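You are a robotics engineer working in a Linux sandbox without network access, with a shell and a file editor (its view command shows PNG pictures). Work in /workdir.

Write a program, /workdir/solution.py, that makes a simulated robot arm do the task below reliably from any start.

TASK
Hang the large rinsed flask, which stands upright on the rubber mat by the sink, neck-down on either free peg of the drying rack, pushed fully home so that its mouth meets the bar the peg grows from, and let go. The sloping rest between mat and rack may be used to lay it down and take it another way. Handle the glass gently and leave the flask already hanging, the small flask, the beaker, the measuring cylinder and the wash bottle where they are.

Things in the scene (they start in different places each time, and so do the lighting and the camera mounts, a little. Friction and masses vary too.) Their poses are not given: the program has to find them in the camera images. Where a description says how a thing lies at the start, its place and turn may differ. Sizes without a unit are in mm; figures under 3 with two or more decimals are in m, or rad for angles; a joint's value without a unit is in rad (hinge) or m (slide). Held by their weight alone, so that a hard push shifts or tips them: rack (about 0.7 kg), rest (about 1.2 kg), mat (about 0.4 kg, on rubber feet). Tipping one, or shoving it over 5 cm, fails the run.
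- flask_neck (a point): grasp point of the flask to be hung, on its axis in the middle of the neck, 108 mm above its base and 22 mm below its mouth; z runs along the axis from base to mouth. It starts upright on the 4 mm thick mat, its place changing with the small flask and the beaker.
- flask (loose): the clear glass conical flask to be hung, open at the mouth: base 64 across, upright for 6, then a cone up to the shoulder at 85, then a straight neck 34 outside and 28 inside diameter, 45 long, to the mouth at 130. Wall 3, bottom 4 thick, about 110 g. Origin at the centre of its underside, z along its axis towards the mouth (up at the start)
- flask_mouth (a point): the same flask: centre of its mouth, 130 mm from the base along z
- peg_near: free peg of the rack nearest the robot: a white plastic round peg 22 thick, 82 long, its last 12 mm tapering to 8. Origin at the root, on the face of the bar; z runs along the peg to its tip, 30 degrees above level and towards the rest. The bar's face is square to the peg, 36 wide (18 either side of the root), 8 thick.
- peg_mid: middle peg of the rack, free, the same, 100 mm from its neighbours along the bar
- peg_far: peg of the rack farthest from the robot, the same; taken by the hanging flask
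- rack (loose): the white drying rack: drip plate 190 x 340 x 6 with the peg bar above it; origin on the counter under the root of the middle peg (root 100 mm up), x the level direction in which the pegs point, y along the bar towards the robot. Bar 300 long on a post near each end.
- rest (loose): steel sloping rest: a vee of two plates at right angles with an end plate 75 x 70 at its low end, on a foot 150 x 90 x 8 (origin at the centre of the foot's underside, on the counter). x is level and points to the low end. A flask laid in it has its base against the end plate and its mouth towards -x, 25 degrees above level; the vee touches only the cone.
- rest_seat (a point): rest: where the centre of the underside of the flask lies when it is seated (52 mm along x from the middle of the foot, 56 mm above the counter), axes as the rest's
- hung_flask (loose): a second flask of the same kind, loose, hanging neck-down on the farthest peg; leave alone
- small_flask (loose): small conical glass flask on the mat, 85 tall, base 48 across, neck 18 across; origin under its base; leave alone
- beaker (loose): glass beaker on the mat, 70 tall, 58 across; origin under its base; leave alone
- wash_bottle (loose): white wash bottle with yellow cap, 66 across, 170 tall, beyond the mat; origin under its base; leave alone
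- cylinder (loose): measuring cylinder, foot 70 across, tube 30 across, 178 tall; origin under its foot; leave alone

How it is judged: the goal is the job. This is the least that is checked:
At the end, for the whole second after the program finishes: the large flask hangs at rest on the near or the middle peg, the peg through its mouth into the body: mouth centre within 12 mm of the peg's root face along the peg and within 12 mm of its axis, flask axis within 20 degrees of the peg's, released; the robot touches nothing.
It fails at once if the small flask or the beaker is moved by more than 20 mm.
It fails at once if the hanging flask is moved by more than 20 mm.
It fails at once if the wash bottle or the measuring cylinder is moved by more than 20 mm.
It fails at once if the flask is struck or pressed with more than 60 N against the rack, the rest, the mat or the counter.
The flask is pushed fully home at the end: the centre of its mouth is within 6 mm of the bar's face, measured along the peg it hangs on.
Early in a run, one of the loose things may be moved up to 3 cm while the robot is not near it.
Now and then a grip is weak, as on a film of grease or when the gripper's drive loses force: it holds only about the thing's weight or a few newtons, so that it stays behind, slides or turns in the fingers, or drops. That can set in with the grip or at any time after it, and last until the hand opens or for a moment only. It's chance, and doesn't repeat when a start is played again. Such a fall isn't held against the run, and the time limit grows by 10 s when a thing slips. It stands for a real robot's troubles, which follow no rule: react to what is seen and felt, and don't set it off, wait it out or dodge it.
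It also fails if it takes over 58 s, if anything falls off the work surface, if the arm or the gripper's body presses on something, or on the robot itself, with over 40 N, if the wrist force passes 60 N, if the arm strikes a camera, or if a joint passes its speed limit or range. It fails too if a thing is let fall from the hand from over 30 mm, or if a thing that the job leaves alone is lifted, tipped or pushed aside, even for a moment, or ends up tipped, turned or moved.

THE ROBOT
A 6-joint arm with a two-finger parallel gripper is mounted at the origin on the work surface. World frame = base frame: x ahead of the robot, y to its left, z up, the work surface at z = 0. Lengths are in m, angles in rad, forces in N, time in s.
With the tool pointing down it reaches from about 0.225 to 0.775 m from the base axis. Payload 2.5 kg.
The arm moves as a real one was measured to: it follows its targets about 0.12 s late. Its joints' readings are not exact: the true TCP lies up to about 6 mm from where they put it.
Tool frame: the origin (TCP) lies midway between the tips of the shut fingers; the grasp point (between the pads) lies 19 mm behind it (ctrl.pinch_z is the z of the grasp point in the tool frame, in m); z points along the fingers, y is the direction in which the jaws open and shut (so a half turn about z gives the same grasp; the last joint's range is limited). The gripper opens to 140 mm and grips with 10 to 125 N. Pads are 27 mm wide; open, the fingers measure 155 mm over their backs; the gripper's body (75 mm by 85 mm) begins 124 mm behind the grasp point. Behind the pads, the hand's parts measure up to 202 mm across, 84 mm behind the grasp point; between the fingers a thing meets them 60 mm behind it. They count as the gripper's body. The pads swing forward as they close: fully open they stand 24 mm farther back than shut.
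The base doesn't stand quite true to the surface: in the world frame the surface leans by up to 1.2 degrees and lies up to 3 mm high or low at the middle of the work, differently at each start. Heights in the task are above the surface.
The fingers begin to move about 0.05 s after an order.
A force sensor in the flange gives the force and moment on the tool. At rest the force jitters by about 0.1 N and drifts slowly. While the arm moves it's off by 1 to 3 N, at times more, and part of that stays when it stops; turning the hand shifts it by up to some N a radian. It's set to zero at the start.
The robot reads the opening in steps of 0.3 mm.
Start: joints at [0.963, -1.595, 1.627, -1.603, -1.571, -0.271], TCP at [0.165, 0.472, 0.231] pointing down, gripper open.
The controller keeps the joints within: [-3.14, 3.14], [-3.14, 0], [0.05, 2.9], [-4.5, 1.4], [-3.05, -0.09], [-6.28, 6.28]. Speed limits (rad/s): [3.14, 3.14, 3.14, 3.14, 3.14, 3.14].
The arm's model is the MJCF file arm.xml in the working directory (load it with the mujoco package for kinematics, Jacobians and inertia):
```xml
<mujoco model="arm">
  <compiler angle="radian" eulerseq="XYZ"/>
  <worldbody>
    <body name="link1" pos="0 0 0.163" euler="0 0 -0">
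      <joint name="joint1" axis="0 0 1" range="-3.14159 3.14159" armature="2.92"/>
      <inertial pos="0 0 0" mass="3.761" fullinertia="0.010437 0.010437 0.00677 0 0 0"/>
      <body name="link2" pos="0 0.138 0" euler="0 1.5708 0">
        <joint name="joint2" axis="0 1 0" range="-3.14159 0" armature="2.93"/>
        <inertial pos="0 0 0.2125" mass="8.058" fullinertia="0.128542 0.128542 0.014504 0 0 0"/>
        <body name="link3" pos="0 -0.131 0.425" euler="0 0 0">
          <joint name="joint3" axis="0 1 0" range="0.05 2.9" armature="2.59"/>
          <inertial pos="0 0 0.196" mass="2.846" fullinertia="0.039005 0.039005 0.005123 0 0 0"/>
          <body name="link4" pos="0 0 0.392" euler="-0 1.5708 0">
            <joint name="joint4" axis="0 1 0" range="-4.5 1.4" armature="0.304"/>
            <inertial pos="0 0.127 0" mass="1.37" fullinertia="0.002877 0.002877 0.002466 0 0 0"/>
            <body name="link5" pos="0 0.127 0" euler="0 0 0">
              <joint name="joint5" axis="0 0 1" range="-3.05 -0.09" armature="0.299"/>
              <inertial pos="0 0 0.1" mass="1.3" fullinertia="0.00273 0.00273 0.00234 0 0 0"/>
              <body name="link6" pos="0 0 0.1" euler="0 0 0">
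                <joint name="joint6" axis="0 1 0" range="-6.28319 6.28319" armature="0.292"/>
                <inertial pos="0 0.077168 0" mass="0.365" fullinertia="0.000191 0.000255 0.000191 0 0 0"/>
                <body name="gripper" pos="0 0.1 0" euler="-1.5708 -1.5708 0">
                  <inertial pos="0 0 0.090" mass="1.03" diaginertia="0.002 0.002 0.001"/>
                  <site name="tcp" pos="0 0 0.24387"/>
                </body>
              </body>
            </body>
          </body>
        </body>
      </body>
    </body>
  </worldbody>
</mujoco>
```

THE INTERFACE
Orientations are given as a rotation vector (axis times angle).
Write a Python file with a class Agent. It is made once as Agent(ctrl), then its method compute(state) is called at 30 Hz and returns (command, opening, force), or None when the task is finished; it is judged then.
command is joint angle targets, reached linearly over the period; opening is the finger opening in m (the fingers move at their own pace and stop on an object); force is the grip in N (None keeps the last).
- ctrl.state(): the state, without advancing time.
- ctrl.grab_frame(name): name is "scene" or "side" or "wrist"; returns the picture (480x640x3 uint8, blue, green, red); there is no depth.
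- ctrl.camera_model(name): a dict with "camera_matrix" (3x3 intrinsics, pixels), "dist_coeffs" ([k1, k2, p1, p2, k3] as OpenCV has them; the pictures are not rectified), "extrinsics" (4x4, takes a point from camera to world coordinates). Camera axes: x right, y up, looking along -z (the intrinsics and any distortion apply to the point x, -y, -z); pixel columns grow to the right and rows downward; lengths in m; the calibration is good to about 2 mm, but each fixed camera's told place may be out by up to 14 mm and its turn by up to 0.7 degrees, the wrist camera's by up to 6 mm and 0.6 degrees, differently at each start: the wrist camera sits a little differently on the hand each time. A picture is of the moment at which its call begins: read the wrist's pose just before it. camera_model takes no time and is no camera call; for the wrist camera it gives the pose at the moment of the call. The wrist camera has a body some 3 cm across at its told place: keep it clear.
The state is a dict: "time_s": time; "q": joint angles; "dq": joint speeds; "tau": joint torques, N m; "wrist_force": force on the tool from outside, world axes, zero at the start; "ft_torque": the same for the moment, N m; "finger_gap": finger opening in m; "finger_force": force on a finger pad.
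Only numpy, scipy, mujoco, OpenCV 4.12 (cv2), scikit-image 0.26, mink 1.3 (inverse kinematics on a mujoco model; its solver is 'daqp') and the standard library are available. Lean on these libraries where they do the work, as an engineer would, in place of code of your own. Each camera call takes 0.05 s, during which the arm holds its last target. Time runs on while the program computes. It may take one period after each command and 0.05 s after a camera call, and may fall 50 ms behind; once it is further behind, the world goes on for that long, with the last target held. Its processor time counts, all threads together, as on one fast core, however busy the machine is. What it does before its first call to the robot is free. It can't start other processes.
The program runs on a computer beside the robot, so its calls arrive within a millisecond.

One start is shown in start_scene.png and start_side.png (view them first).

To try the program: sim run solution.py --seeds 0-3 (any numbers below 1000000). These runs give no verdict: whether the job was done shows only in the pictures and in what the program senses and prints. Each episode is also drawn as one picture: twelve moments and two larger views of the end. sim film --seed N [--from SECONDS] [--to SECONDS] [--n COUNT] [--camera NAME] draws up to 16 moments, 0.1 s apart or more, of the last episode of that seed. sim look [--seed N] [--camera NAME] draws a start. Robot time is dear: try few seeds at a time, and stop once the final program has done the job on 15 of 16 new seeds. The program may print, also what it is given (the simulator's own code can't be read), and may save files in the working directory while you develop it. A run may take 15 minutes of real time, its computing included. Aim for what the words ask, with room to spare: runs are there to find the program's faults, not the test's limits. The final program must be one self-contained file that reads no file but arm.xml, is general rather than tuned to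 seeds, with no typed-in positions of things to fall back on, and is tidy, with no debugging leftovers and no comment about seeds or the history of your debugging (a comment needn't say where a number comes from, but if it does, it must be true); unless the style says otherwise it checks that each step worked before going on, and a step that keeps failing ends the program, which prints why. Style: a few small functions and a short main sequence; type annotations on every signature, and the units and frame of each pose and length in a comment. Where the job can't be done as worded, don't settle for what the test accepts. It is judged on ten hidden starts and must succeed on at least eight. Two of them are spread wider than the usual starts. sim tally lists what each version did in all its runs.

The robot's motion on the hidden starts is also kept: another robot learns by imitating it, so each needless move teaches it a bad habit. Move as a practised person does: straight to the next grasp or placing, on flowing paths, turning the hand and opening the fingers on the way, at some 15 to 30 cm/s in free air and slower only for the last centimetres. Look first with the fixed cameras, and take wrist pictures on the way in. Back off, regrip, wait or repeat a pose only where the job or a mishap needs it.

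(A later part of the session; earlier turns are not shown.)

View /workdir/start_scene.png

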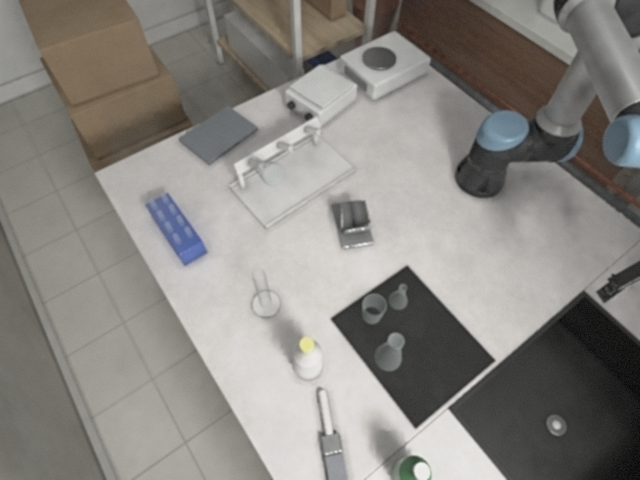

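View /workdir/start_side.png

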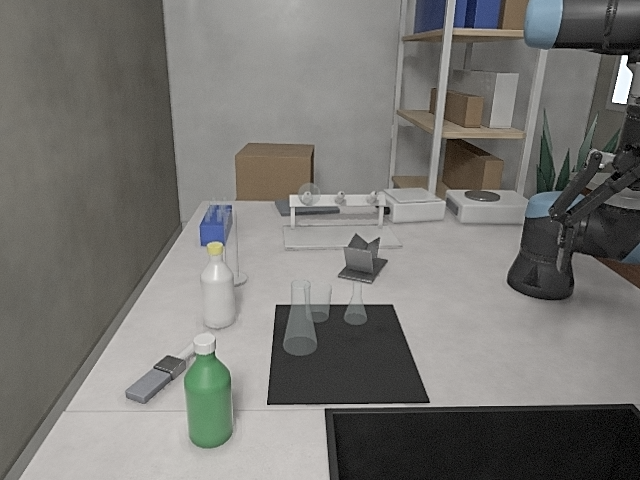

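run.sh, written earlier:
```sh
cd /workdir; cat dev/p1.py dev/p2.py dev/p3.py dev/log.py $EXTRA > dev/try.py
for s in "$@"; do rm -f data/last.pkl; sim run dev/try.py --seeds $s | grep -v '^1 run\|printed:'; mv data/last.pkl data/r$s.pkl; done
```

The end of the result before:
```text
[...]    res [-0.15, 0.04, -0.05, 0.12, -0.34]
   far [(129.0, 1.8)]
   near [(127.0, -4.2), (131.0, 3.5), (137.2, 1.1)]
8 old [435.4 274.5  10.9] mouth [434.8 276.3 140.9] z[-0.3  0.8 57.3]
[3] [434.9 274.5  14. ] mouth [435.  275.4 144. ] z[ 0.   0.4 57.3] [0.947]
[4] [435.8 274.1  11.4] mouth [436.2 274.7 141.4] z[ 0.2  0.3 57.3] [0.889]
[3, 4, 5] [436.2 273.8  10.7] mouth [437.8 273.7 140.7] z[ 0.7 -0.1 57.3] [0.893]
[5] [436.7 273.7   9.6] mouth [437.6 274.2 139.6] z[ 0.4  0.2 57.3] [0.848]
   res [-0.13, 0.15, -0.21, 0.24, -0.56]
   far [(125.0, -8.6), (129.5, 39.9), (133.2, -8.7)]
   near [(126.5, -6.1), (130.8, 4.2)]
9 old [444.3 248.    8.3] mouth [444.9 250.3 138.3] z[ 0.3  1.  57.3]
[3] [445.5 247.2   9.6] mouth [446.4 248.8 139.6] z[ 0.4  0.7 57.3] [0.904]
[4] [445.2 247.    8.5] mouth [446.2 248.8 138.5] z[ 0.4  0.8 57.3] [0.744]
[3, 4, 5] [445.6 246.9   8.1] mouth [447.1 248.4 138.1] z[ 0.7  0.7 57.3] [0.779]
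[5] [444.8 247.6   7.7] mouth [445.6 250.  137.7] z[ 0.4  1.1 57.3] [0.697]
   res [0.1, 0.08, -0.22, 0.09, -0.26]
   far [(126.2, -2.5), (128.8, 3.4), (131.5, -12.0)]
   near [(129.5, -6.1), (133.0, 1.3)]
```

```bash
cd /workdir; cat > dev/t7.py <<'E'
from v2 import *
from scipy.optimize import least_squares
for s in (1,6,8,9):
    L=load(s);give,held,rk=L['probe'];print(s,give*1000,'mouth est',apply(held,.13*Z)*1000)
    for i in (7,8,9,10,11,14):
        r,v=masked(L,i);g,sc=track([v],pegs_outline,rk,[.003]*3,0,[.01]*3+[.02]*3);p=g@peg_on_rack(1)
        o,w,_=edge_offsets(v,pegs_outline,g,1.)
        print(' ',i,round(sc,2),'in peg frame',apply(inv(rk@peg_on_rack(1))@p,.06*Z)*1000,p[:3,2]*57.3,'in held',apply(inv(r.hand()@held)@p,.05*Z)*1000,np.round([np.average(o[a:a+12],weights=w[a:a+12]+1e-9) for a in (0,12,36,48)],1))
# focal length from features
import kin
L,_=pickle.load(open('data/e1.pkl','rb'));S=cv2.SIFT_create(contrastThreshold=.01);ids=[1,2,3,4,11,12,13,14,15,16,17]
Fe={i:S.detectAndCompute(L[i][3],None) for i in ids};M=[]
m=L[1][2];K=m['camera_matrix']
def rays(i,p,x):
    k=K.copy();k[0,0]*=1+x[0];k[1,1]*=1+x[0];u=cv2.undistortPoints(p[:,None],k,m['dist_coeffs']+[x[1],0,0,0,0])[:,0]
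    q=L[i][1]['q'];T=kin.fk(q+np.r_[0,x[8:12],0])@inv(kin.fk(q))@L[i][2]['extrinsics']@F@pose(x[2:5],x[5:8]);return T[:3,3],unit(np.c_[u,np.ones(len(u))])@T[:3,:3].T
def res(x,M):
    o=[]
    for i,j,a,b in M: c,r=rays(i,a,x);d,s=rays(j,b,x);o.append(338*(unit(np.cross(d-c,r))*s).sum(1))
    return np.concatenate(o)
for k,i in enumerate(ids):
  for j in ids[k+1:k+4]:
    g=[a for a,b in cv2.BFMatcher().knnMatch(Fe[i][1],Fe[j][1],2) if a.distance<.7*b.distance]
    if not g: continue
    a=np.array([Fe[i][0][x.queryIdx].pt for x in g]);b=np.array([Fe[j][0][x.trainIdx].pt for x in g]);ok=(abs(res(np.zeros(12),[(i,j,a,b)]))<10)&(norm(a-b,axis=1)>5)
    if ok.sum(): M.append((i,j,a[ok],b[ok]))
sg=np.array([.05,.03]+[.004]*3+[.007]*3+[.004]*4);x=np.zeros(12)
for fs in (3,1,.4): o=least_squares(lambda x:np.r_[res(x,M),.3*x/sg],x,loss='cauchy',f_scale=fs);x=o.x
print(len(o.fun),x*1000,np.median(abs(o.fun)),np.sqrt(np.diag(inv(o.jac.T@o.jac)))*400)
E
python dev/t7.py
```

```text
1 [-4.418 -0.18   0.   ] mouth est [23.76   0.276 -5.12 ]
  7 0.52 in peg frame [ 0.583  0.039 59.655] [-3.35  49.463 28.731] in held [  4.434  -5.718 251.867] [-0.1  0.2  0.2 -0.1]
  8 0.86 in peg frame [ 0.431  0.025 60.073] [-3.14  49.509 28.676] in held [ -0.052  -0.752 217.066] [-0.1  0.1  0.1 -0.1]
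  9 0.8 in peg frame [-0.069 -0.026 59.967] [-3.14  49.639 28.449] in held [ -0.05   -0.059 179.745] [-0.1  0.2  0.  -0.1]
  10 0.66 in peg frame [-1.548  0.104 59.31 ] [-3.395 49.668 28.369] in held [  0.968   0.443 130.404] [-0.   0.1  0.2 -0.2]
  11 0.67 in peg frame [-1.778  0.025 59.127] [-3.433 49.687 28.333] in held [  2.52    0.229 130.577] [-0.   0.1  0.2 -0.2]
  14 0.81 in peg frame [-1.901  0.009 59.987] [-3.627 49.459 28.705] in held [105.605  -0.001  71.509] [-0.  -0.  -0.2  0.3]
6 [-6.422 -0.765  0.   ] mouth est [24.595  0.724 -3.719]
  7 0.5 in peg frame [-0.748  0.338 61.094] [ 6.902 48.732 29.34 ] in held [ -3.181  26.586 245.443] [ 1.2 -0.3 -0.2  0.3]
  8 0.73 in peg frame [ 4.126 -0.192 61.163] [ 6.932 49.017 28.855] in held [  5.172  13.815 211.743] [ 1.1 -0.2  0.4 -0.6]
  9 0.69 in peg frame [ 1.408  0.396 60.559] [ 6.898 49.024 28.85 ] in held [  2.985  -1.138 175.701] [ 1.1 -0.2  0.4 -0.6]
  10 0.63 in peg frame [-1.858  0.265 61.129] [ 7.224 49.077 28.68 ] in held [  2.307   1.022 127.247] [ 0.3 -0.2 -0.  -0.2]
  11 0.61 in peg frame [-0.583  0.345 62.542] [ 7.04  49.33  28.289] in held [  5.622   0.533 125.831] [ 0.6 -0.   0.3 -0.4]
  14 0.68 in peg frame [-4.107  0.907 61.96 ] [ 7.007 49.149 28.611] in held [105.332  -0.836  72.719] [ 0.1 -0.  -0.4  0.5]
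8 [-4.411 -0.262  0.   ] mouth est [23.101  0.056 -3.202]
  7 0.24 in peg frame [-0.01   0.337 60.721] [-5.303 48.983 29.254] in held [ -4.294  -0.494 264.3  ] [ 0.6 -1.2 -0.  -0.3]
  8 0.64 in peg frame [ 0.636 -0.178 60.124] [-5.909 48.647 29.696] in held [  2.483   1.553 216.39 ] [ 0.7 -0.4  0.1 -0.2]
  9 0.76 in peg frame [ 0.194  0.247 60.29 ] [-5.999 48.694 29.6  ] in held [  2.912  -1.245 177.1  ] [ 0.6 -0.5  0.4 -0.7]
  10 0.71 in peg frame [ 0.798  0.251 61.798] [-5.919 49.398 28.426] in held [  3.275   0.06  127.715] [ 0.5 -0.1  0.3 -0.7]
  11 0.71 in peg frame [ 0.872  0.264 61.738] [-5.915 49.239 28.703] in held [  5.14   -0.018 127.77 ] [ 0.5 -0.1  0.3 -0.7]
  14 0.58 in peg frame [-0.58   1.345 58.888] [-5.808 49.121 28.926] in held [106.958  -1.297  75.411] [ 0.3 -0.1  0.3 -0.4]
9 [-2.988 -0.199  0.   ] mouth est [23.803 -0.29  -5.212]
  7 0.52 in peg frame [-0.703 -0.11  59.133] [-4.162 49.552 28.47 ] in held [  5.364 -19.645 227.97 ] [ 0.3 -0.2  0.2 -0.9]
  8 0.72 in peg frame [-0.395 -0.    60.062] [-4.074 49.605 28.39 ] in held [  2.906  -6.276 202.505] [ 0.4 -0.6  0.2 -0.6]
  9 0.67 in peg frame [-0.55  -0.083 59.519] [-3.976 49.546 28.507] in held [  0.74    0.095 176.925] [ 0.6 -0.4  0.1 -0.2]
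  10 0.67 in peg frame [-0.059  0.341 59.608] [-4.161 49.343 28.832] in held [  1.175  -0.117 128.411] [ 0.2 -0.2  0.3 -0.7]
  11 0.68 in peg frame [ 0.018  0.249 59.644] [-4.235 49.351 28.807] in held [  3.055   0.002 128.374] [ 0.2 -0.4  0.2 -0.6]
  14 0.6 in peg frame [ 0.187  0.463 60.397] [-4.079 49.4   28.745] in held [106.57   -0.028  72.298] [ 0.4 -0.5 -0.   1.2]
1261 [ 5.833  2.562  3.139 -0.971 -0.505  4.327  0.57   7.264 14.65  -2.137 -4.212 -0.302] 0.6216559201551274 [2.476 1.015 0.87  0.335 1.239 0.61  0.758 1.086 3.095 3.227 2.771 0.381]
```

```bash
cd /workdir; python - <<'E'
s=open('dev/p1.py').read()
a=s.index('def flask_outline');b=s.index('def rack_outline')
s=s[:a]+'''def flask_outline(eyes: Array) -> tuple[Array, Array]:
    """Sides, base, and both edges of the rolled lip."""
    lip, along = ring(0.128, 0.0158, 14)
    bead = 0.0019 * unit(np.cross(along, lip - eyes[:, None]))
    return join(flanks(eyes, FLASK_PROFILE, (11, 6)), ring(0, BASE_RADIUS, 24),
                (lip + bead, along), (lip - bead, along))


'''+s[b:]
s=s.replace("(FLASK_LENGTH, NECK_RADIUS))  #","(0.126, NECK_RADIUS))  #")
open('dev/p1.py','w').write(s)
E
cat > dev/t8.py <<'E'
from v2 import *
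h=inv(t3.HAND_ON_FLASK)
def ps(T): T=inv(h)@T;return f"mouth {(apply(T,.13*Z)*1000).round(1)} z{(T[:2,2]*57.3).round(1)}"
for s in (1,6,8,9):
    L=load(s);give,held,rk=L['probe'];R={i:masked(L,i) for i in range(3,13)};r,v=R[11]
    g,sc=track([v],pegs_outline,rk,[.003]*3,0,[.01]*3+[.02]*3);print(s,'TRUE',ps(inv(r.hand())@t3.on_peg(g,.05)))
    g=fit([R[4][1],R[5][1]],flask_outline,L['fits'][3][3],[.01]*6);r.state=[st for st,c in L['st'] if st['finger_gap']<.04][0];print('  pre',ps(inv(r.hand())@g),g[2,3])
    for ids in ([6],[7],[8],[9],[7,8,9],[6,7,8,9]):
        vs=[R[i][0].from_hand(R[i][1]) for i in ids];P=spread(swivel(pose(),Y,span(.06,.01))@h,span(.008,.0007),0,span(.012,.001));b=best(vs,flask_outline,P,.5)
        g=fit(vs,flask_outline,b,[.01,.001,.01,.01,.05,1e-4]);print('  ',ids,ps(b),'|',ps(g),match(vs,flask_outline,g[None]))
E
python dev/t8.py
```

```text
1 TRUE mouth [  3.7  -0.1 129.9] z[-0.5 -0.1]
  pre mouth [  2.2  -0.2 129.4] z[ 0.2 -0. ] 0.009635861090946747
   [6] mouth [  7.9  -0.  126.6] z[1.1 0. ] | mouth [ 10.3  -1.3 124.9] z[ 1.8 -0.4] [0.335]
   [7] mouth [  3.6  -0.  126.9] z[0.6 0. ] | mouth [  8.1  -0.5 123.2] z[0.5 0.1] [0.19]
   [8] mouth [  3.5  -0.  127.3] z[-2.3 -0. ] | mouth [  1.8   0.6 128.3] z[-2.4  0.3] [0.172]
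   [9] mouth [  9.9  -0.  125.4] z[1.7 0. ] | mouth [ 10.   -0.8 125.2] z[ 1.8 -0.2] [0.204]
   [7, 8, 9] mouth [  9.9  -0.  125.4] z[1.7 0. ] | mouth [ 11.3  -1.3 124.5] z[ 2.2 -0.4] [0.197]
   [6, 7, 8, 9] mouth [  9.9  -0.  125.4] z[1.7 0. ] | mouth [ 11.3  -1.5 124.4] z[ 2.1 -0.5] [0.233]
6 TRUE mouth [  8.4  -0.2 125.5] z[-0.6 -0.1]
  pre mouth [  2.9  -0.2 130.4] z[ 0.8 -0.1] 0.012650106639496827
   [6] mouth [  7.3  -0.  127.5] z[1.7 0. ] | mouth [  8.1  -1.7 126.6] z[ 1.5 -0.5] [0.354]
   [7] mouth [ 11.1  -0.  124.4] z[2.9 0. ] | mouth [ 16.   -1.7 122.2] z[ 4.  -0.2] [0.244]
   [8] mouth [ 10.4   0.  128.3] z[3.4 0. ] | mouth [ 13.7  -1.1 126.3] z[ 4.2 -0.3] [0.256]
   [9] mouth [ 11.   -0.  126.7] z[3.4 0. ] | mouth [ 12.6  -1.1 126.2] z[ 3.6 -0.3] [0.244]
   [7, 8, 9] mouth [ 10.4   0.  128.3] z[3.4 0. ] | mouth [ 12.3  -1.1 126.8] z[ 3.6 -0.4] [0.25]
   [6, 7, 8, 9] mouth [ 10.4   0.  128.3] z[3.4 0. ] | mouth [ 12.3  -1.2 126.8] z[ 3.6 -0.4] [0.262]
8 TRUE mouth [  8.   -0.1 125.9] z[ 0.  -0.6]
  pre mouth [  3.6  -0.1 128.5] z[0.8 0. ] 0.00946583189127577
   [6] mouth [  6.7  -0.  126.2] z[1.1 0. ] | mouth [ 10.1  -1.1 124.1] z[ 2.1 -0.4] [0.408]
   [7] mouth [ 12.1  -0.  124.2] z[2.9 0. ] | mouth [ 12.1  -0.5 124.3] z[ 2.8 -0.1] [0.306]
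   [8] mouth [ 10.6  -0.  121.5] z[1.1 0. ] | mouth [ 11.7  -1.5 120.3] z[ 1.2 -0.4] [0.296]
   [9] mouth [ 12.1  -0.  124.2] z[2.9 0. ] | mouth [ 14.4  -1.  122.8] z[ 3.6 -0.3] [0.277]
   [7, 8, 9] mouth [ 12.1  -0.  124.2] z[2.9 0. ] | mouth [ 12.7  -0.8 123.9] z[ 3.  -0.2] [0.288]
   [6, 7, 8, 9] mouth [ 12.1  -0.  124.2] z[2.9 0. ] | mouth [ 13.9  -1.1 123. ] z[ 3.4 -0.3] [0.326]
9 TRUE mouth [  4.2   0.3 127.7] z[ 0.8 -0. ]
  pre mouth [  3.3  -0.2 129.1] z[0.6 0. ] 0.007408256037368777
   [6] mouth [  2.4  -0.  127.2] z[-0.  0.] | mouth [  3.8   0.1 126.9] z[ 0.4 -0. ] [0.264]
   [7] mouth [  9.3  -0.  126.3] z[2.3 0. ] | mouth [  8.9  -0.2 126.3] z[ 2.2 -0. ] [0.313]
   [8] mouth [  9.3  -0.  126.3] z[2.3 0. ] | mouth [ 10.   -0.3 125.7] z[ 2.4 -0.1] [0.328]
   [9] mouth [  8.6  -0.  126.5] z[2.9 0. ] | mouth [ 12.   -0.6 124.6] z[ 3.6 -0.2] [0.303]
   [7, 8, 9] mouth [  8.4  -0.  126.6] z[2.3 0. ] | mouth [  9.7  -0.3 125.8] z[ 2.3 -0. ] [0.309]
   [6, 7, 8, 9] mouth [  8.4  -0.  126.6] z[2.3 0. ] | mouth [  9.4  -0.3 126. ] z[ 2.3 -0. ] [0.289]
```

```bash
cd /workdir; cat > dev/t9.py <<'E'
from v2 import *
import p1
h=inv(t3.HAND_ON_FLASK)@pose((.006,0,-.003))
A=np.radians(np.arange(-20,130,1.5));S=np.arange(-.02,.012,.001)
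P=(swivel(pose(),Y,A)[:,None]@h@pose(np.outer(S,Z))).reshape(-1,4,4)
for fe in (1.2,.6):
 t3.FAINT_EDGE=fe
 for s in (1,6,8,9):
    L=load(s);R={i:masked(L,i) for i in range(6,10)};o=''
    for ids in ([6],[7],[8],[9],[8,9],[7,8,9]):
        vs=[R[i][0].from_hand(R[i][1]) for i in ids];m=match(vs,flask_outline,P,.6).reshape(len(A),-1)
        near=(abs(A)<.08)[:,None]&(abs(S)<.004);i,j=np.unravel_index(m.argmax(),m.shape)
        o+=f' | {m[near].max():.2f} {m[~near].max():.2f} {A[i]*57.3:.0f} {S[j]*1000:.0f}'
    print(s,o)
print(apply(swivel(pose(),Y,np.array([.5]))[0]@h,0*Z))
E
python dev/t9.py
```

```text
1  | 0.32 0.27 -1 0 | 0.21 0.15 1 -1 | 0.17 0.14 3 -1 | 0.19 0.17 -1 1 | 0.16 0.14 -1 -1 | 0.18 0.14 1 -1
6  | 0.31 0.27 -2 1 | 0.23 0.24 -2 4 | 0.27 0.26 -2 3 | 0.23 0.21 -2 2 | 0.24 0.22 -2 3 | 0.24 0.23 -2 3
8  | 0.40 0.31 -2 0 | 0.27 0.23 -2 1 | 0.29 0.21 -1 -2 | 0.25 0.21 -2 0 | 0.26 0.21 -1 -2 | 0.26 0.21 -2 1
9  | 0.26 0.26 52 -20 | 0.31 0.23 -2 1 | 0.33 0.24 -2 1 | 0.31 0.26 -2 0 | 0.32 0.25 -2 1 | 0.31 0.24 -2 1
1  | 0.37 0.32 -1 1 | 0.25 0.17 1 -1 | 0.21 0.16 3 -1 | 0.21 0.19 -1 1 | 0.19 0.16 -1 -1 | 0.20 0.16 1 -1
6  | 0.34 0.30 -2 1 | 0.25 0.25 -2 0 | 0.29 0.27 -2 3 | 0.25 0.22 -2 2 | 0.26 0.23 -2 3 | 0.25 0.23 -2 3
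8  | 0.42 0.32 -2 0 | 0.30 0.25 -2 1 | 0.31 0.22 -1 -2 | 0.27 0.23 -2 0 | 0.28 0.22 -2 0 | 0.28 0.22 -2 1
9  | 0.28 0.28 52 -20 | 0.34 0.25 -2 1 | 0.36 0.27 -2 1 | 0.34 0.29 -2 1 | 0.35 0.28 -2 1 | 0.35 0.27 -2 1
[-0.074 -0.     0.079]
```

```bash
cd /workdir; python - <<'E'
s=open('dev/p1.py').read()
a=s.index('# ---------------------------------------------------------------- geometry')
s=s[:a].rstrip()+'''
ENTRY = PEG_LENGTH + 0.012  # gap between mouth and bar at which sliding onto the peg begins
HOME = 0.0045  # largest gap accepted once the flask has been let go

# Grasp.
GRIP_FORCE, OPENING, WIDE_OPEN = 45.0, 0.070, 0.140
GRASP_HEIGHT = 0.102  # above the flask's base; leaves the pads clear of the bar
SIDE_DIP, TOP_DIP = np.radians([15, 70])  # lean of the fingers towards the flask's base
SIGHT_OFFSET = (0.003, 0, -0.002)  # flask frame: mean of felt minus seen position of a held flask

# Motion.
SPEED, TURN_SPEED, JOINT_SPEED, ACCELERATION = 0.28, 1.5, 2.5, 0.7  # m/s, rad/s, rad/s, m/s^2
CARRY_HEIGHT = 0.26  # of the hand; the flask's base then clears the glassware and the rest
BUMP_FORCE = 14.0

FAINT_EDGE = 1.0  # grey levels per pixel
ATTEMPTS = 5


class Mishap(Exception):
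    """A step did not work, but the job may still be done."""


class Failure(Exception):
    """The job cannot be done."""


'''+s[a:]
s=s.replace("FAINT_EDGE = 1.2  # grey levels per pixel\n\n\n","")
s=s.replace("from collections.abc","from collections import deque\nfrom collections.abc").replace("from itertools","from dataclasses import dataclass\nfrom itertools")
s=s.replace('''# ---------------------------------------------------------------- outlines
''','''def on_peg(rack: Pose, gap: float) -> Pose:
    """The flask in line with the near peg, its mouth `gap` from the bar and its x downwards."""
    return rack @ peg_on_rack(1) @ pose((gap + FLASK_LENGTH) * Z, np.pi * X)


def mouth_on_peg(rack: Pose, flask: Pose) -> Array:
    """Centre of the flask's mouth in the near peg's frame; z is its gap from the bar."""
    return apply(inv(rack @ peg_on_rack(1)) @ flask, FLASK_LENGTH * Z)


def is_threaded(rack: Pose, flask: Pose) -> bool:
    mouth = mouth_on_peg(rack, flask)
    return norm(mouth[:2]) < 0.02 and mouth[2] < ENTRY


def facing_hand(flask: Pose) -> Pose:
    """The same flask with its y along the line on which the jaws should close.

    A standing flask is met obliquely, which keeps the wrist camera clear of the forearm and
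    the wrist above the glassware. Any other is met from above.
    """
    axis = flask[:3, 2]
    bearing = np.radians(np.interp(norm(flask[:2, 3]), (0.44, 0.72), (-64, -76)))  # from radial
    fingers = apply(pose(turn=bearing * Z), flask[:3, 3] * (1, 1, 0)) if axis[2] > 0.9 else -Z
    jaws = unit(np.cross(axis, fingers))
    rolled = flask.copy()
    rolled[:3, :2] = np.c_[np.cross(jaws, axis), jaws]
    return rolled


def grasp_pose(flask: Pose, dip: float) -> Pose:
    """The hand on the neck, camera on the mouth's side, fingertips kept off the counter."""
    hand = facing_hand(flask) @ pose(GRASP_HEIGHT * Z, (np.pi / 2 + dip) * Y) @ pose(turn=np.pi * Z)
    return hand @ pose(-0.006 * Z) if hand[2, 3] < 0.05 else hand


# ---------------------------------------------------------------- outlines
''')
a=s.index('def pegs_outline');b=s.index('def pads_outline')
s=s[:a]+'''def pegs_outline(eyes: Array) -> tuple[Array, Array]:
    """The two free pegs and the top edge of the bar's face, in the rack frame."""
    parts = [line(*apply(peg_on_rack(0), np.array([(-0.018, -0.02, 0), (-0.018, 0.15, 0)])), 14)]
    for peg in (peg_on_rack(0), peg_on_rack(1)):
        points, directions = flanks(apply(inv(peg), eyes), PEG_PROFILE, (12, 6))
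        parts.append((apply(peg, points), directions @ peg[:3, :3].T))
    return join(*parts)


'''+s[b:]
a=s.index('def track');b=s.index('def survey')
s=s[:a]+'''def track(views: Sequence[View], outline: Outline, guess: Pose, reach: Sequence[float], yaw: float,
          slack: ArrayLike) -> tuple[Pose, float]:
    """Search the last view within reach (x, y, z) and yaw of the guess, then fit to all views."""
    points = project(views[-1], outline, guess[None])[0][0]
    pixel = norm(apply(guess, points.mean(0)) - views[-1].camera[:3, 3]) / views[-1].matrix[0, 0]  # m
    step = max(4 * pixel, max(reach) / 12)
    coarse = spread(swivel(guess, Z, span(yaw, 0.04)), *(span(r, step) for r in reach))
    guess = best(views[-1:], outline, coarse, 0.55 * step / pixel)
    guess = best(views[-1:], outline, spread(guess, *(span(min(r, step), step / 3) for r in reach)), 1.0)
    guess = fit(views, outline, guess, slack)
    return guess, match(views[-1:], outline, guess[None])[0]


'''+s[b:]
open('dev/head.py','w').write(s)
E
cat dev/head.py - > solution.py <<'E'


# ---------------------------------------------------------------- motion

class Path:
    """A smooth hand path that sets off along `leave` and comes in from `arrive` (world offsets).

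    `goal` may be changed on the way; the change is blended in over the rest of the path.
    """

    def __init__(self, start: Pose, goal: Pose, leave: Array = 0 * Z, arrive: Array = 0 * Z) -> None:
        a, b = start[:3, 3], goal[:3, 3]
        controls = [a, a + 0.6 * leave, a + leave, b + arrive, b + 0.6 * arrive, b]
        self.points = BSpline([0, 0, 0, 0, 1, 2, 3, 3, 3, 3], controls, 3)(np.linspace(0, 3, 300))
        self.arc = np.r_[0, np.cumsum(norm(np.diff(self.points, axis=0), axis=1) + 1e-6)]
        self.left = length = self.arc[-1]
        self.start, self.planned, self.goal, self.change = start, goal, goal, np.zeros(6)
        self.turn = turn_between(start, goal)
        self.turning = min(0.4 * norm(leave), 0.3 * length), max(length - 0.4 * norm(arrive), 0.7 * length)
        self.top_speed = min(SPEED, TURN_SPEED * np.ptp(self.turning) / (1.5 * norm(self.turn) + 1e-6))

    def advance(self, distance: float) -> Pose:
        wanted = np.r_[(self.goal - self.planned)[:3, 3], turn_between(self.planned, self.goal)]
        self.change += (wanted - self.change) * min(1, 3 * distance / self.left)
        self.left = max(0, self.left - distance)
        done = self.arc[-1] - self.left
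        share = np.interp(done, self.turning, (0, 1))
        hand = self.start @ pose(turn=self.turn * share ** 2 * (3 - 2 * share)) @ pose(turn=self.change[3:])
        hand[:3, 3] = self.change[:3] + [np.interp(done, self.arc, axis) for axis in self.points.T]
        return hand


class Robot:
    """Arm, gripper and cameras. Methods that move yield one command per period."""

    def __init__(self, ctrl: Any) -> None:
        self.arm = mink.Configuration(mujoco.MjModel.from_xml_path("arm.xml"))
        self.task = mink.FrameTask("tcp", "site", position_cost=1.0, orientation_cost=0.3, lm_damping=0.1)
        self.ctrl, self.state, self.hand_on_tool = ctrl, ctrl.state(), pose(ctrl.pinch_z * Z)
        self.q, self.target, self.speed, self.opening = np.array(self.state["q"]), self.hand(), 0.0, OPENING
        self.forces: deque[Array] = deque(maxlen=10)  # the latest wrist forces, world frame
        self.mount = inv(self.target) @ self.camera("wrist")  # wrist camera in the hand frame

    def camera(self, name: str) -> Pose:
        return self.ctrl.camera_model(name)["extrinsics"] @ pose(turn=np.pi * X)

    def hand(self) -> Pose:
        """Where the joint readings put the hand."""
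        self.arm.update(np.array(self.state["q"]))
        return self.arm.get_transform_frame_to_world("tcp", "site").as_matrix() @ self.hand_on_tool

    def grips_neck(self) -> bool:
        return self.opening == 0 and 0.024 < self.state["finger_gap"] < 0.040

    def contact_force(self) -> Array:
        """Force near the pads in the hand frame, plus an offset. Moments give the cleaner reading."""
        moment, force = (self.target[:3, :3].T @ self.state[key] for key in ("ft_torque", "wrist_force"))
        lever = 0.225  # flange to grasp point
        return np.array([moment[1] / lever, -moment[0] / lever, force[2]])

    def step(self, target: Pose) -> Steps:
        """Move the hand to a nearby pose, in one period unless the joints need longer."""
        self.arm.update(self.q)
        self.task.set_target(mink.SE3.from_matrix(target @ inv(self.hand_on_tool)))
        for _ in range(4):
            self.arm.integrate_inplace(mink.solve_ik(self.arm, [self.task], 1.0, "daqp", damping=1e-7), 1.0)
        if norm(self.task.compute_error(self.arm)[:3]) > 0.01:
            raise Failure("the hand's path leaves the arm's reach")
        periods = int(np.abs(self.arm.q - self.q).max() / (JOINT_SPEED * DT)) + 1
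        self.target = target
        for q in np.linspace(self.q, self.arm.q, periods + 1)[1:]:
            self.q = q
            yield q, self.opening, GRIP_FORCE

    def wait(self, seconds: float) -> Steps:
        self.speed = 0.0
        self.forces.clear()
        for _ in range(round(seconds / DT)):
            yield self.q, self.opening, GRIP_FORCE

    def follow(self, path: Path, until: float = 0.0) -> Steps:
        """Move until `until` metres of the path are left, watching the grip and for bumps."""
        while path.left > until:
            self.speed = min(self.speed + ACCELERATION * DT, path.top_speed, 0.025 + 2.5 * path.left)
            yield from self.step(path.advance(self.speed * DT))
            self.forces.append(self.state["wrist_force"])
            bump = np.array(self.forces)[-2:] - self.forces[0]
            if norm(bump, axis=1).min() > BUMP_FORCE:
                yield from self.step(pose(0.005 * unit(bump[-1])) @ self.hand())
                raise Mishap("the hand bumped into something")
            if self.opening == 0 and not self.grips_neck():
                raise Mishap("the flask slipped out of the fingers")

    def shift(self, offset: Array) -> Steps:
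        """Move the hand straight by an offset in the world frame."""
        yield from self.follow(Path(self.target, pose(offset) @ self.target))

    def fingers(self, opening: float, speed: float) -> Steps:
        start = self.opening or self.state["finger_gap"]
        for between in np.linspace(start, opening, int(abs(opening - start) / (speed * DT)) + 2)[1:]:
            self.opening = between
            yield from self.wait(DT)

    def look_fixed(self, name: str) -> View:
        return View(self.ctrl.grab_frame(name), self.ctrl.camera_model(name), self.camera(name))

    def look(self, frames: int = 1) -> View:
        """A wrist picture, or the mean of several, with the gripper blanked out."""
        self.state = self.ctrl.state()
        picture = sum(np.float32(self.ctrl.grab_frame("wrist")) for _ in range(frames)) / frames
        hand, inner = self.hand(), self.state["finger_gap"] / 2
        view = View(picture, self.ctrl.camera_model("wrist"), hand @ self.mount)
        # Corners of one half of the gripper, in the hand frame.
        pad = [*product((-0.015, 0.015), (inner, inner + 0.012), (0.021, -0.050))]
        links = [*product((-0.016, 0.016), (inner, inner + 0.030), (-0.045,)),
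                 *product((-0.020, 0.020), (0.012 + inner / 8, 0.070), (-0.125,))]
        palm = [*product((-0.030, 0.010), (0, 0.045), (-0.124, -0.140))]
        for corners, side in product((pad, links, palm), (-1, 1)):
            view.hide(apply(hand, np.array(corners) * (1, side, 1)))
        return view

    def calibrate(self) -> None:
        """Correct the wrist camera's mount by where it sees the fully open pads."""
        view = View(self.ctrl.grab_frame("wrist"), self.ctrl.camera_model("wrist"), self.mount)
        pads, score = track([view], pads_outline, pose(), [0.009] * 3, 0, [0.004] * 3 + [0.005] * 3)
        if score < 0.4:
            raise Failure("the wrist camera does not see the pads")
        self.mount = inv(pads) @ self.mount


# ---------------------------------------------------------------- the job

@dataclass
class Scene:
    rack: Pose
    flask: Pose  # where it was last seen out of the hand
    spot: Pose | None = None  # where it was first taken from, a free place on the mat
    held: Pose | None = None  # the flask in the hand frame, while it is gripped


def find_things(robot: Robot) -> Scene:
    """Search the counter with the fixed cameras: the flask on the left, the rack on the right."""
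    views = [robot.look_fixed("scene"), robot.look_fixed("side")]
    places = spread(pose(), np.arange(0.25, 0.78, 0.005), np.arange(-0.1, 0.5, 0.005), MAT_HEIGHT)
    flask, flask_score = survey(views, flask_outline, on_dark_ground(views[0], places), 1.2)
    turns = swivel(pose(), Z, np.pi / 2 + span(0.6, 0.075))
    places = spread(turns, np.arange(0.25, 0.75, 0.012), np.arange(-0.6, 0, 0.012))
    rack, rack_score = survey(views, rack_outline, places, 2.0)
    if flask_score < 0.25 or rack_score < 0.2:
        raise Failure("the fixed cameras do not show both the flask and the rack")
    return Scene(rack, flask)


def reach_for_neck(robot: Robot, scene: Scene) -> Steps:
    """Bring the open fingers around the neck, correcting the aim from wrist pictures on the way."""
    standing = scene.flask[2, 2] > 0.9
    strayed = standing and scene.spot is not None and norm((scene.flask - scene.spot)[:2, 3]) > 0.06
    dip, reach = TOP_DIP if strayed else SIDE_DIP, 0.05 if scene.spot is None else 0.01
    goal = grasp_pose(scene.flask, dip)
    arrive = (Z - goal[:3, 2]) * min(0.08, 0.3 * norm((goal - robot.target)[:3, 3]))
    path, views, robot.opening = Path(robot.target, goal, arrive=arrive), [], OPENING
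    for left in (0.12, 0.07, 0.03):
        yield from robot.follow(path, left)
        view = robot.look()
        flask, score = track([*views[-1:], view], flask_outline, scene.flask, (reach, reach, 0.004), 0,
                             [0.006] * 3 + [0.008 if standing else 0.03] * 3)
        if score > (0.3 if scene.spot is None else 0.2):
            views.append(view)
            scene.flask, path.goal = flask, grasp_pose(flask, dip)
        elif left < 0.1 and not views:
            raise Mishap("the wrist camera does not find the flask")
    yield from robot.follow(path)


def grip(robot: Robot, scene: Scene) -> Steps:
    """Close gently on the neck; while the grip builds, see whether the rack has been moved."""
    yield from robot.fingers(0.044, 0.2)
    yield from robot.fingers(0.028, 0.06)
    robot.opening = 0.0
    yield from robot.wait(0.2)
    rack, score = track([robot.look_fixed("scene")], rack_outline, scene.rack, (0.05, 0.05, 0), 0.12,
                        (0.01, 0.01, 0.001, 0.002, 0.002, 0.04))
    if score > 0.3:
        scene.rack = rack
    if scene.spot is None:
        scene.spot = pose(scene.flask[:3, 3])
    yield from robot.wait(DT)
    if not robot.grips_neck():
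        raise Mishap("the fingers did not close on the neck")
    scene.held = inv(robot.target) @ facing_hand(scene.flask) @ pose(SIGHT_OFFSET)


def check_hold(robot: Robot, scene: Scene, view: View) -> None:
    """Update how the flask sits in the hand if a wrist picture shows that it has slid or turned."""
    view = copy(view)
    view.camera = robot.mount
    turns, slides = np.radians(np.arange(-21, 126, 1.5)), np.arange(-0.02, 0.012, 0.001)
    holds = swivel(pose(), Y, turns)[:, None] @ scene.held @ pose(np.outer(slides, Z))
    scores = match([view], flask_outline, holds.reshape(-1, 4, 4))
    unchanged = np.outer(np.abs(turns) < 0.07, np.abs(slides) < 0.0035).ravel()
    if scores.max() > scores[unchanged].max() + 0.06:
        scene.held = holds.reshape(-1, 4, 4)[scores.argmax()]


def can_hang(held: Pose) -> bool:
    """Whether the mouth, and not a pad's edge, would meet the bar."""
    bar_edge = apply(held, FLASK_LENGTH * Z - 0.018 * X)  # hand frame
    return bar_edge[0] > 0.013 and 0 < -held[2, 2] < 0.5


def carry(robot: Robot, scene: Scene) -> Steps:
    """Lift the flask and swing it in line with the peg, sighting the pegs on the way in."""
    entry = on_peg(scene.rack, ENTRY)
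    goal = entry @ inv(scene.held)
    if norm((goal - robot.target)[:3, 3]) > 0.1:
        path = Path(robot.target, goal, (CARRY_HEIGHT - robot.target[2, 3]) * Z, -0.1 * entry[:3, 2])
    else:
        path = Path(robot.target, goal)
    views = []
    for left in (0.05, 0.025, 0.006):
        yield from robot.follow(path, left)
        view = robot.look()
        check_hold(robot, scene, view)
        if not can_hang(scene.held):
            raise Mishap("the flask has shifted in the fingers")
        reach = (0.005, 0.005, 0.005) if views else (0.04, 0.04, 0.008)
        rack, score = track([*views, view], pegs_outline, scene.rack, reach, 0.04,
                            (0.008, 0.008, 0.008, 0.008, 0.008, 0.02))
        if score > 0.3:
            views.append(view)
            scene.rack = rack
        path.goal = on_peg(scene.rack, ENTRY) @ inv(scene.held)
    if not views:
        raise Mishap("the wrist camera does not find the pegs")
    yield from robot.follow(path)


def push_home(robot: Robot, scene: Scene) -> Steps:
    """Slide the flask down the peg, giving way to any side force, until the bar stops it."""
    rack, held = scene.rack, scene.held
    gap = mouth_on_peg(rack, robot.target @ held)[2]
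    give, readings = np.zeros(3), []  # sideways offset and forces, in the flask frame
    while len(readings) * DT < 7 and norm(give) < 0.009 and gap > -0.012:
        readings.append(held[:3, :3].T @ robot.contact_force())
        force = np.mean(readings[-2:], 0) - np.median(readings[:14], 0)
        push, side = -force[2], force * (1, 2, 0)  # y is read more cleanly than x
        if push > 1.2 or norm(side) > 1.5:
            gap, robot.speed = max(gap, mouth_on_peg(rack, robot.hand() @ held)[2]), 0.0
            if gap < 0.006 and push > norm(force[:2]):
                yield from robot.step(on_peg(rack, gap) @ pose(give) @ inv(held))
                return
            give += 0.0003 * unit(side)
        else:
            cruise = 0.025 if gap > PEG_LENGTH - 0.018 else 0.07  # slow over the peg's taper
            robot.speed = min(robot.speed + 0.2 * DT, cruise, 0.008 + 2.5 * max(gap - 0.002, 0))
            gap -= robot.speed * DT
        yield from robot.step(on_peg(rack, gap) @ pose(give) @ inv(held))
    raise Mishap("the flask does not slide home")


def let_go(robot: Robot, scene: Scene) -> Steps:
    """Open the fingers and raise the hand clear of the flask."""
    if scene.held is not None:
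        scene.flask, scene.held = robot.target @ scene.held, None
    yield from robot.fingers(OPENING, 0.08)
    yield from robot.shift(0.08 * Z)
    yield from robot.wait(0.1)


def gap_seen(robot: Robot, scene: Scene) -> float | None:
    """Gap between the bar and the mouth of the flask hanging on the near peg; None if not there."""
    view = robot.look(2)
    rack, _ = track([view], pegs_outline, scene.rack, (0.004, 0.004, 0), 0, (0.003, 0.003, 0.001, 0.003, 0.003, 0.01))
    mid_neck = pose(0.108 * Z)  # a hanging flask sags about this point
    sags = swivel(mid_neck, -Y, np.radians(np.arange(0, 16))) @ inv(mid_neck)
    poses = np.concatenate([on_peg(rack, gap) @ sags for gap in np.arange(-0.002, 0.05, 0.0005)])
    scores = match([view], flask_outline, poses)
    if scores.max() < 0.22:
        return None
    scene.flask = poses[scores.argmax()]
    return mouth_on_peg(rack, scene.flask)[2]


# ---------------------------------------------------------------- recovery

def set_down(robot: Robot, scene: Scene) -> Steps:
    """Stand the held flask back on its spot on the mat, lowering it until the mat is felt."""
    for height, arrive in ((0.13, 0 * Z), (0.02, 0.05 * Z)):
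        goal = pose(height * Z) @ facing_hand(scene.spot) @ inv(scene.held)
        leave = max(0, CARRY_HEIGHT + 0.02 - robot.target[2, 3]) * Z if height > 0.1 else 0 * Z
        yield from robot.follow(Path(robot.target, goal, leave, arrive))
        check_hold(robot, scene, robot.look())
    yield from robot.wait(0.2)
    free = robot.state["wrist_force"][2]
    for _ in range(90):
        yield from robot.step(pose(-0.0005 * Z) @ robot.target)
        if robot.state["wrist_force"][2] > free + 2:
            break
    yield from robot.step(robot.hand())


def resting_poses(centre: Array) -> Pose:
    """Ways the flask may stand or lie on the counter around a point."""
    xs, ys = centre[0] + span(0.2, 0.006), centre[1] + span(0.2, 0.006)
    lying = swivel(pose(0.036 * Z, np.radians(97) * Y), Z, np.radians(np.arange(0, 360, 8)))
    return spread(np.concatenate([lying, pose(MAT_HEIGHT * Z)[None]]), xs, ys)


def find_again(robot: Robot, scene: Scene) -> Steps:
    """Look down on where the flask was lost until it is seen lying or standing still."""
    centre = scene.flask[:3, 3] * (1, 1, 0)
    lookout = pose(centre + 0.22 * Z + 0.09 * Y, -np.pi / 2 * Z) @ pose(turn=np.pi * X)
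    robot.opening = WIDE_OPEN
    yield from robot.follow(Path(robot.target, lookout, leave=0.04 * Z))
    yield from robot.wait(0.3)
    for _ in range(3):
        view = robot.look(4)
        robot.look_fixed("scene"), robot.look_fixed("side")
        yield from robot.wait(1)
    raise Failure("the flask is lost")


def recover(robot: Robot, scene: Scene) -> Steps:
    """After a mishap, end up with a good hold on the flask, or an open hand and its place known."""
    if scene.held is not None and robot.grips_neck():
        if is_threaded(scene.rack, robot.target @ scene.held):
            gap = mouth_on_peg(scene.rack, robot.target @ scene.held)[2]
            yield from robot.shift((gap - ENTRY - 0.03) * on_peg(scene.rack, 0)[:3, 2])
        yield from robot.wait(0.2)
        check_hold(robot, scene, robot.look(2))
        if not can_hang(scene.held):
            yield from set_down(robot, scene)
            yield from let_go(robot, scene)
        return
    if robot.opening == 0 or norm(robot.target[:3, 3] - apply(scene.flask, GRASP_HEIGHT * Z)) < 0.05:
        yield from let_go(robot, scene)
    if not is_threaded(scene.rack, scene.flask) or gap_seen(robot, scene) is None:
        yield from find_again(robot, scene)


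# ---------------------------------------------------------------- main sequence

def hang(robot: Robot, scene: Scene) -> Steps:
    if scene.held is None:
        yield from reach_for_neck(robot, scene)
        yield from grip(robot, scene)
    if not can_hang(scene.held):
        raise Mishap("the flask has to be taken another way")
    if not is_threaded(scene.rack, robot.target @ scene.held):
        yield from carry(robot, scene)
    yield from push_home(robot, scene)
    yield from let_go(robot, scene)
    gap = gap_seen(robot, scene)
    if gap is None or gap > HOME:
        raise Mishap("the flask does not hang against the bar")
    print(f"The flask hangs on the near peg, its mouth about {1000 * max(gap, 0):.0f} mm from the bar.")


def main(robot: Robot) -> Steps:
    robot.calibrate()
    scene = find_things(robot)
    for attempt in range(ATTEMPTS):
        try:
            if attempt:
                yield from recover(robot, scene)
            yield from hang(robot, scene)
            return
        except Mishap as why:
            print(f"At {robot.state['time_s']:.1f} s: {why}.")
    raise Failure(f"the flask is not hung after {ATTEMPTS} attempts")


class Agent:
    def __init__(self, ctrl: Any) -> None:
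        cv2.setNumThreads(1)
        self.robot = Robot(ctrl)
        self.steps = main(self.robot)

    def compute(self, state: dict[str, Any]) -> Command | None:
        self.robot.state = state
        try:
            return next(self.steps, None)
        except Failure as why:
            print(f"Stopped: {why}.")
            return None
E
python - <<'E'
s=open('dev/log.py').read()
s=s.replace("LOG['pics'].append((p,","LOG['pics'].append((np.uint8(np.round(p)),")
s=s.replace("_A=Agent","""_ch=check_hold
def check_hold(r,s,v):
    h=s.held;_ch(r,s,v); LOG['fits'].append(('flask_outline',[(v.id,r.mount)],h,s.held,0))
    if s.held is not h: print(f"{r.state['time_s']:.2f} #{v.id} HOLD",ps(s.held),can_hang(s.held))
_ph=push_home
def push_home(r,s):
    t=r.state['time_s']
    try: yield from _ph(r,s)
    finally: print('PUSH %.1fs'%(r.state['time_s']-t),mouth_on_peg(s.rack,r.target@s.held)*1000)
_gs=gap_seen
def gap_seen(r,s):
    g=_gs(r,s);i=len(LOG['pics'])-1;p,m,c,_=LOG['pics'][i];v=View.__new__(View);_vi(v,p,m,c);sc=match([v],flask_outline,s.flask[None])[0]
    LOG['fits'].append(('flask_outline',[(i,c)],s.flask,s.flask,sc));print('GAP',g and round(g*1000,1),round(sc,2),np.degrees(np.arcsin(s.flask[2,2])).round(1));return g
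_A=Agent""")
open('dev/log.py','w').write(s)
E
sed -i 's#dev/p1.py dev/p2.py dev/p3.py#solution.py#' dev/run.sh; sed -i '1s/.*/import sys;sys.path.insert(0,"\/workdir");from solution import */' dev/t1.py; bash dev/run.sh 6 0 2
```

```text
seed 6: ran (14.0 s, 0.63 s of it while the program computed)
  peaks (forces smoothed over 0.04 s; joint_speed as a share of its limit): {'wrist_N': 3.26, 'joint_speed': 0.58}
    0.00 #0 pads_ 0.93 [-0.6  1.7 -6.3] x[57.3 -0.1 -0. ] z[ 0.  -0.  57.3]
    survey 0.62 [505. 295.   4.] x[57.3  0.   0. ] z[ 0.   0.  57.3]
    survey 0.37 [ 478. -408.    0.] x[ 4.3 57.1  0. ] z[ 0.   0.  57.3]
    2.32 #3 flask 0.75 [501.5 294.   13.8] x[57.3  0.  -0.6] z[ 0.6 -0.1 57.3]
    2.63 #4 flask 0.69 [501.7 293.8  13.4] x[57.3  0.  -0.8] z[ 0.8 -0.2 57.3]
    3.03 #5 flask 0.68 [502.2 293.4  13. ] x[57.3  0.  -0.9] z[ 0.9 -0.3 57.3]
    4.27 #6 rack_ 0.50 [ 479.7 -399.4   -0.2] x[ 5.9 57.   0. ] z[-0.  -0.  57.3]
    6.98 #7 pegs_ 0.37 [ 465.8 -404.2    4.6] x[ 6.8 56.9  0.1] z[ 0.2 -0.1 57.3]
    7.36 #8 pegs_ 0.62 [ 465.9 -403.4    4.3] x[ 6.7 56.9  0.4] z[ 0.1 -0.4 57.3]
    7.77 #9 pegs_ 0.81 [ 466.3 -401.8    3.7] x[ 6.6 56.9  1.1] z[ 0.  -1.1 57.3]
    PUSH 2.9s [ 0.  -0.   1.3]
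    12.54 #10 pegs_ 0.71 [ 466.1 -401.3    4.2] x[ 6.7 56.9  1.1] z[-0.  -1.1 57.3]
    GAP 3.2 0.56 -23.1
    The flask hangs on the near peg, its mouth about 3 mm from the bar.
seed 6 drawn, picture: /workdir/pics/film_19_6.png
seed 0: ran (13.77 s, 0.44 s of it while the program computed)
  peaks (forces smoothed over 0.04 s; joint_speed as a share of its limit): {'wrist_N': 2.82, 'joint_speed': 0.57}
    0.00 #0 pads_ 0.88 [-3.7  1.2 -3.5] x[57.3 -0.2 -0. ] z[ 0.   0.  57.3]
    survey 0.63 [515. 295.   4.] x[57.3  0.   0. ] z[ 0.   0.  57.3]
    survey 0.4 [ 478. -396.    0.] x[ 8.6 56.7  0. ] z[ 0.   0.  57.3]
    2.26 #3 flask 0.75 [530.7 298.7  15.5] x[57.3  0.  -0.2] z[ 0.2 -0.4 57.3]
    2.61 #4 flask 0.71 [530.5 299.2  16.2] x[57.3  0.  -0.1] z[ 0.1 -0.7 57.3]
    2.92 #5 flask 0.73 [531.1 298.7  15.9] x[57.3 -0.  -0.1] z[ 0.1 -0.8 57.3]
    4.11 #6 rack_ 0.56 [ 472.7 -394.7   -0. ] x[ 6.8 56.9 -0. ] z[-0.   0.  57.3]
    6.83 #7 pegs_ 0.45 [ 485.3 -396.3    1. ] x[ 8.7 56.6  0.1] z[-0.1 -0.1 57.3]
    7.18 #8 pegs_ 0.65 [ 487.2 -394.8    1.9] x[ 8.5 56.7 -0.1] z[-0.7  0.2 57.3]
    7.58 #9 pegs_ 0.74 [ 486.4 -394.6    0.6] x[ 8.6 56.6  1. ] z[-0.5 -0.9 57.3]
    PUSH 2.9s [-0.   0.   1.3]
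    12.32 #10 pegs_ 0.62 [ 486.8 -394.9    0.7] x[ 8.6 56.6  1. ] z[-0.5 -0.9 57.3]
    GAP 4.2 0.45 -23.0
    The flask hangs on the near peg, its mouth about 4 mm from the bar.
seed 0 drawn, picture: /workdir/pics/film_20_0.png
seed 2: ran (13.85 s, 0.42 s of it while the program computed)
  peaks (forces smoothed over 0.04 s; joint_speed as a share of its limit): {'wrist_N': 3.49, 'joint_speed': 0.56}
    0.00 #0 pads_ 0.89 [-4.7  1.2 -1.2] x[57.3  0.2 -0. ] z[ 0.  -0.1 57.3]
    survey 0.6 [475. 170.   4.] x[57.3  0.   0. ] z[ 0.   0.  57.3]
    survey 0.41 [ 454. -360.    0.] x[ 4.3 57.1  0. ] z[ 0.   0.  57.3]
    2.41 #3 flask 0.70 [479.8 154.   12.2] x[57.3 -0.   0.3] z[-0.3 -0.9 57.3]
    2.73 #4 flask 0.67 [480.2 153.8  11.3] x[57.3  0.   0. ] z[-0.  -1.3 57.3]
    3.04 #5 flask 0.62 [480.9 153.2   9.6] x[57.3  0.  -0.2] z[ 0.2 -1.4 57.3]
    4.22 #6 rack_ 0.54 [ 455.6 -355.1    0. ] x[ 2.5 57.2 -0. ] z[ 0.   0.  57.3]
    6.88 #7 pegs_ 0.27 [ 457.3 -386.4   -3. ] x[ 2.  57.3 -0. ] z[-0.1  0.  57.3]
    7.24 #8 pegs_ 0.54 [ 456.7 -386.3   -4.1] x[ 2.9 57.2 -0. ] z[-0.1  0.  57.3]
    7.70 #9 pegs_ 0.81 [ 456.9 -385.7   -4.5] x[ 2.5 57.2  0.7] z[-0.2 -0.7 57.3]
    PUSH 2.9s [ 0.3 -0.1  2.4]
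    12.45 #10 pegs_ 0.73 [ 456.6 -385.4   -4.6] x[ 2.4 57.2  0.7] z[-0.3 -0.7 57.3]
    GAP 4.2 0.41 -22.7
    The flask hangs on the near peg, its mouth about 4 mm from the bar.
seed 2 drawn, picture: /workdir/pics/film_21_2.png
```

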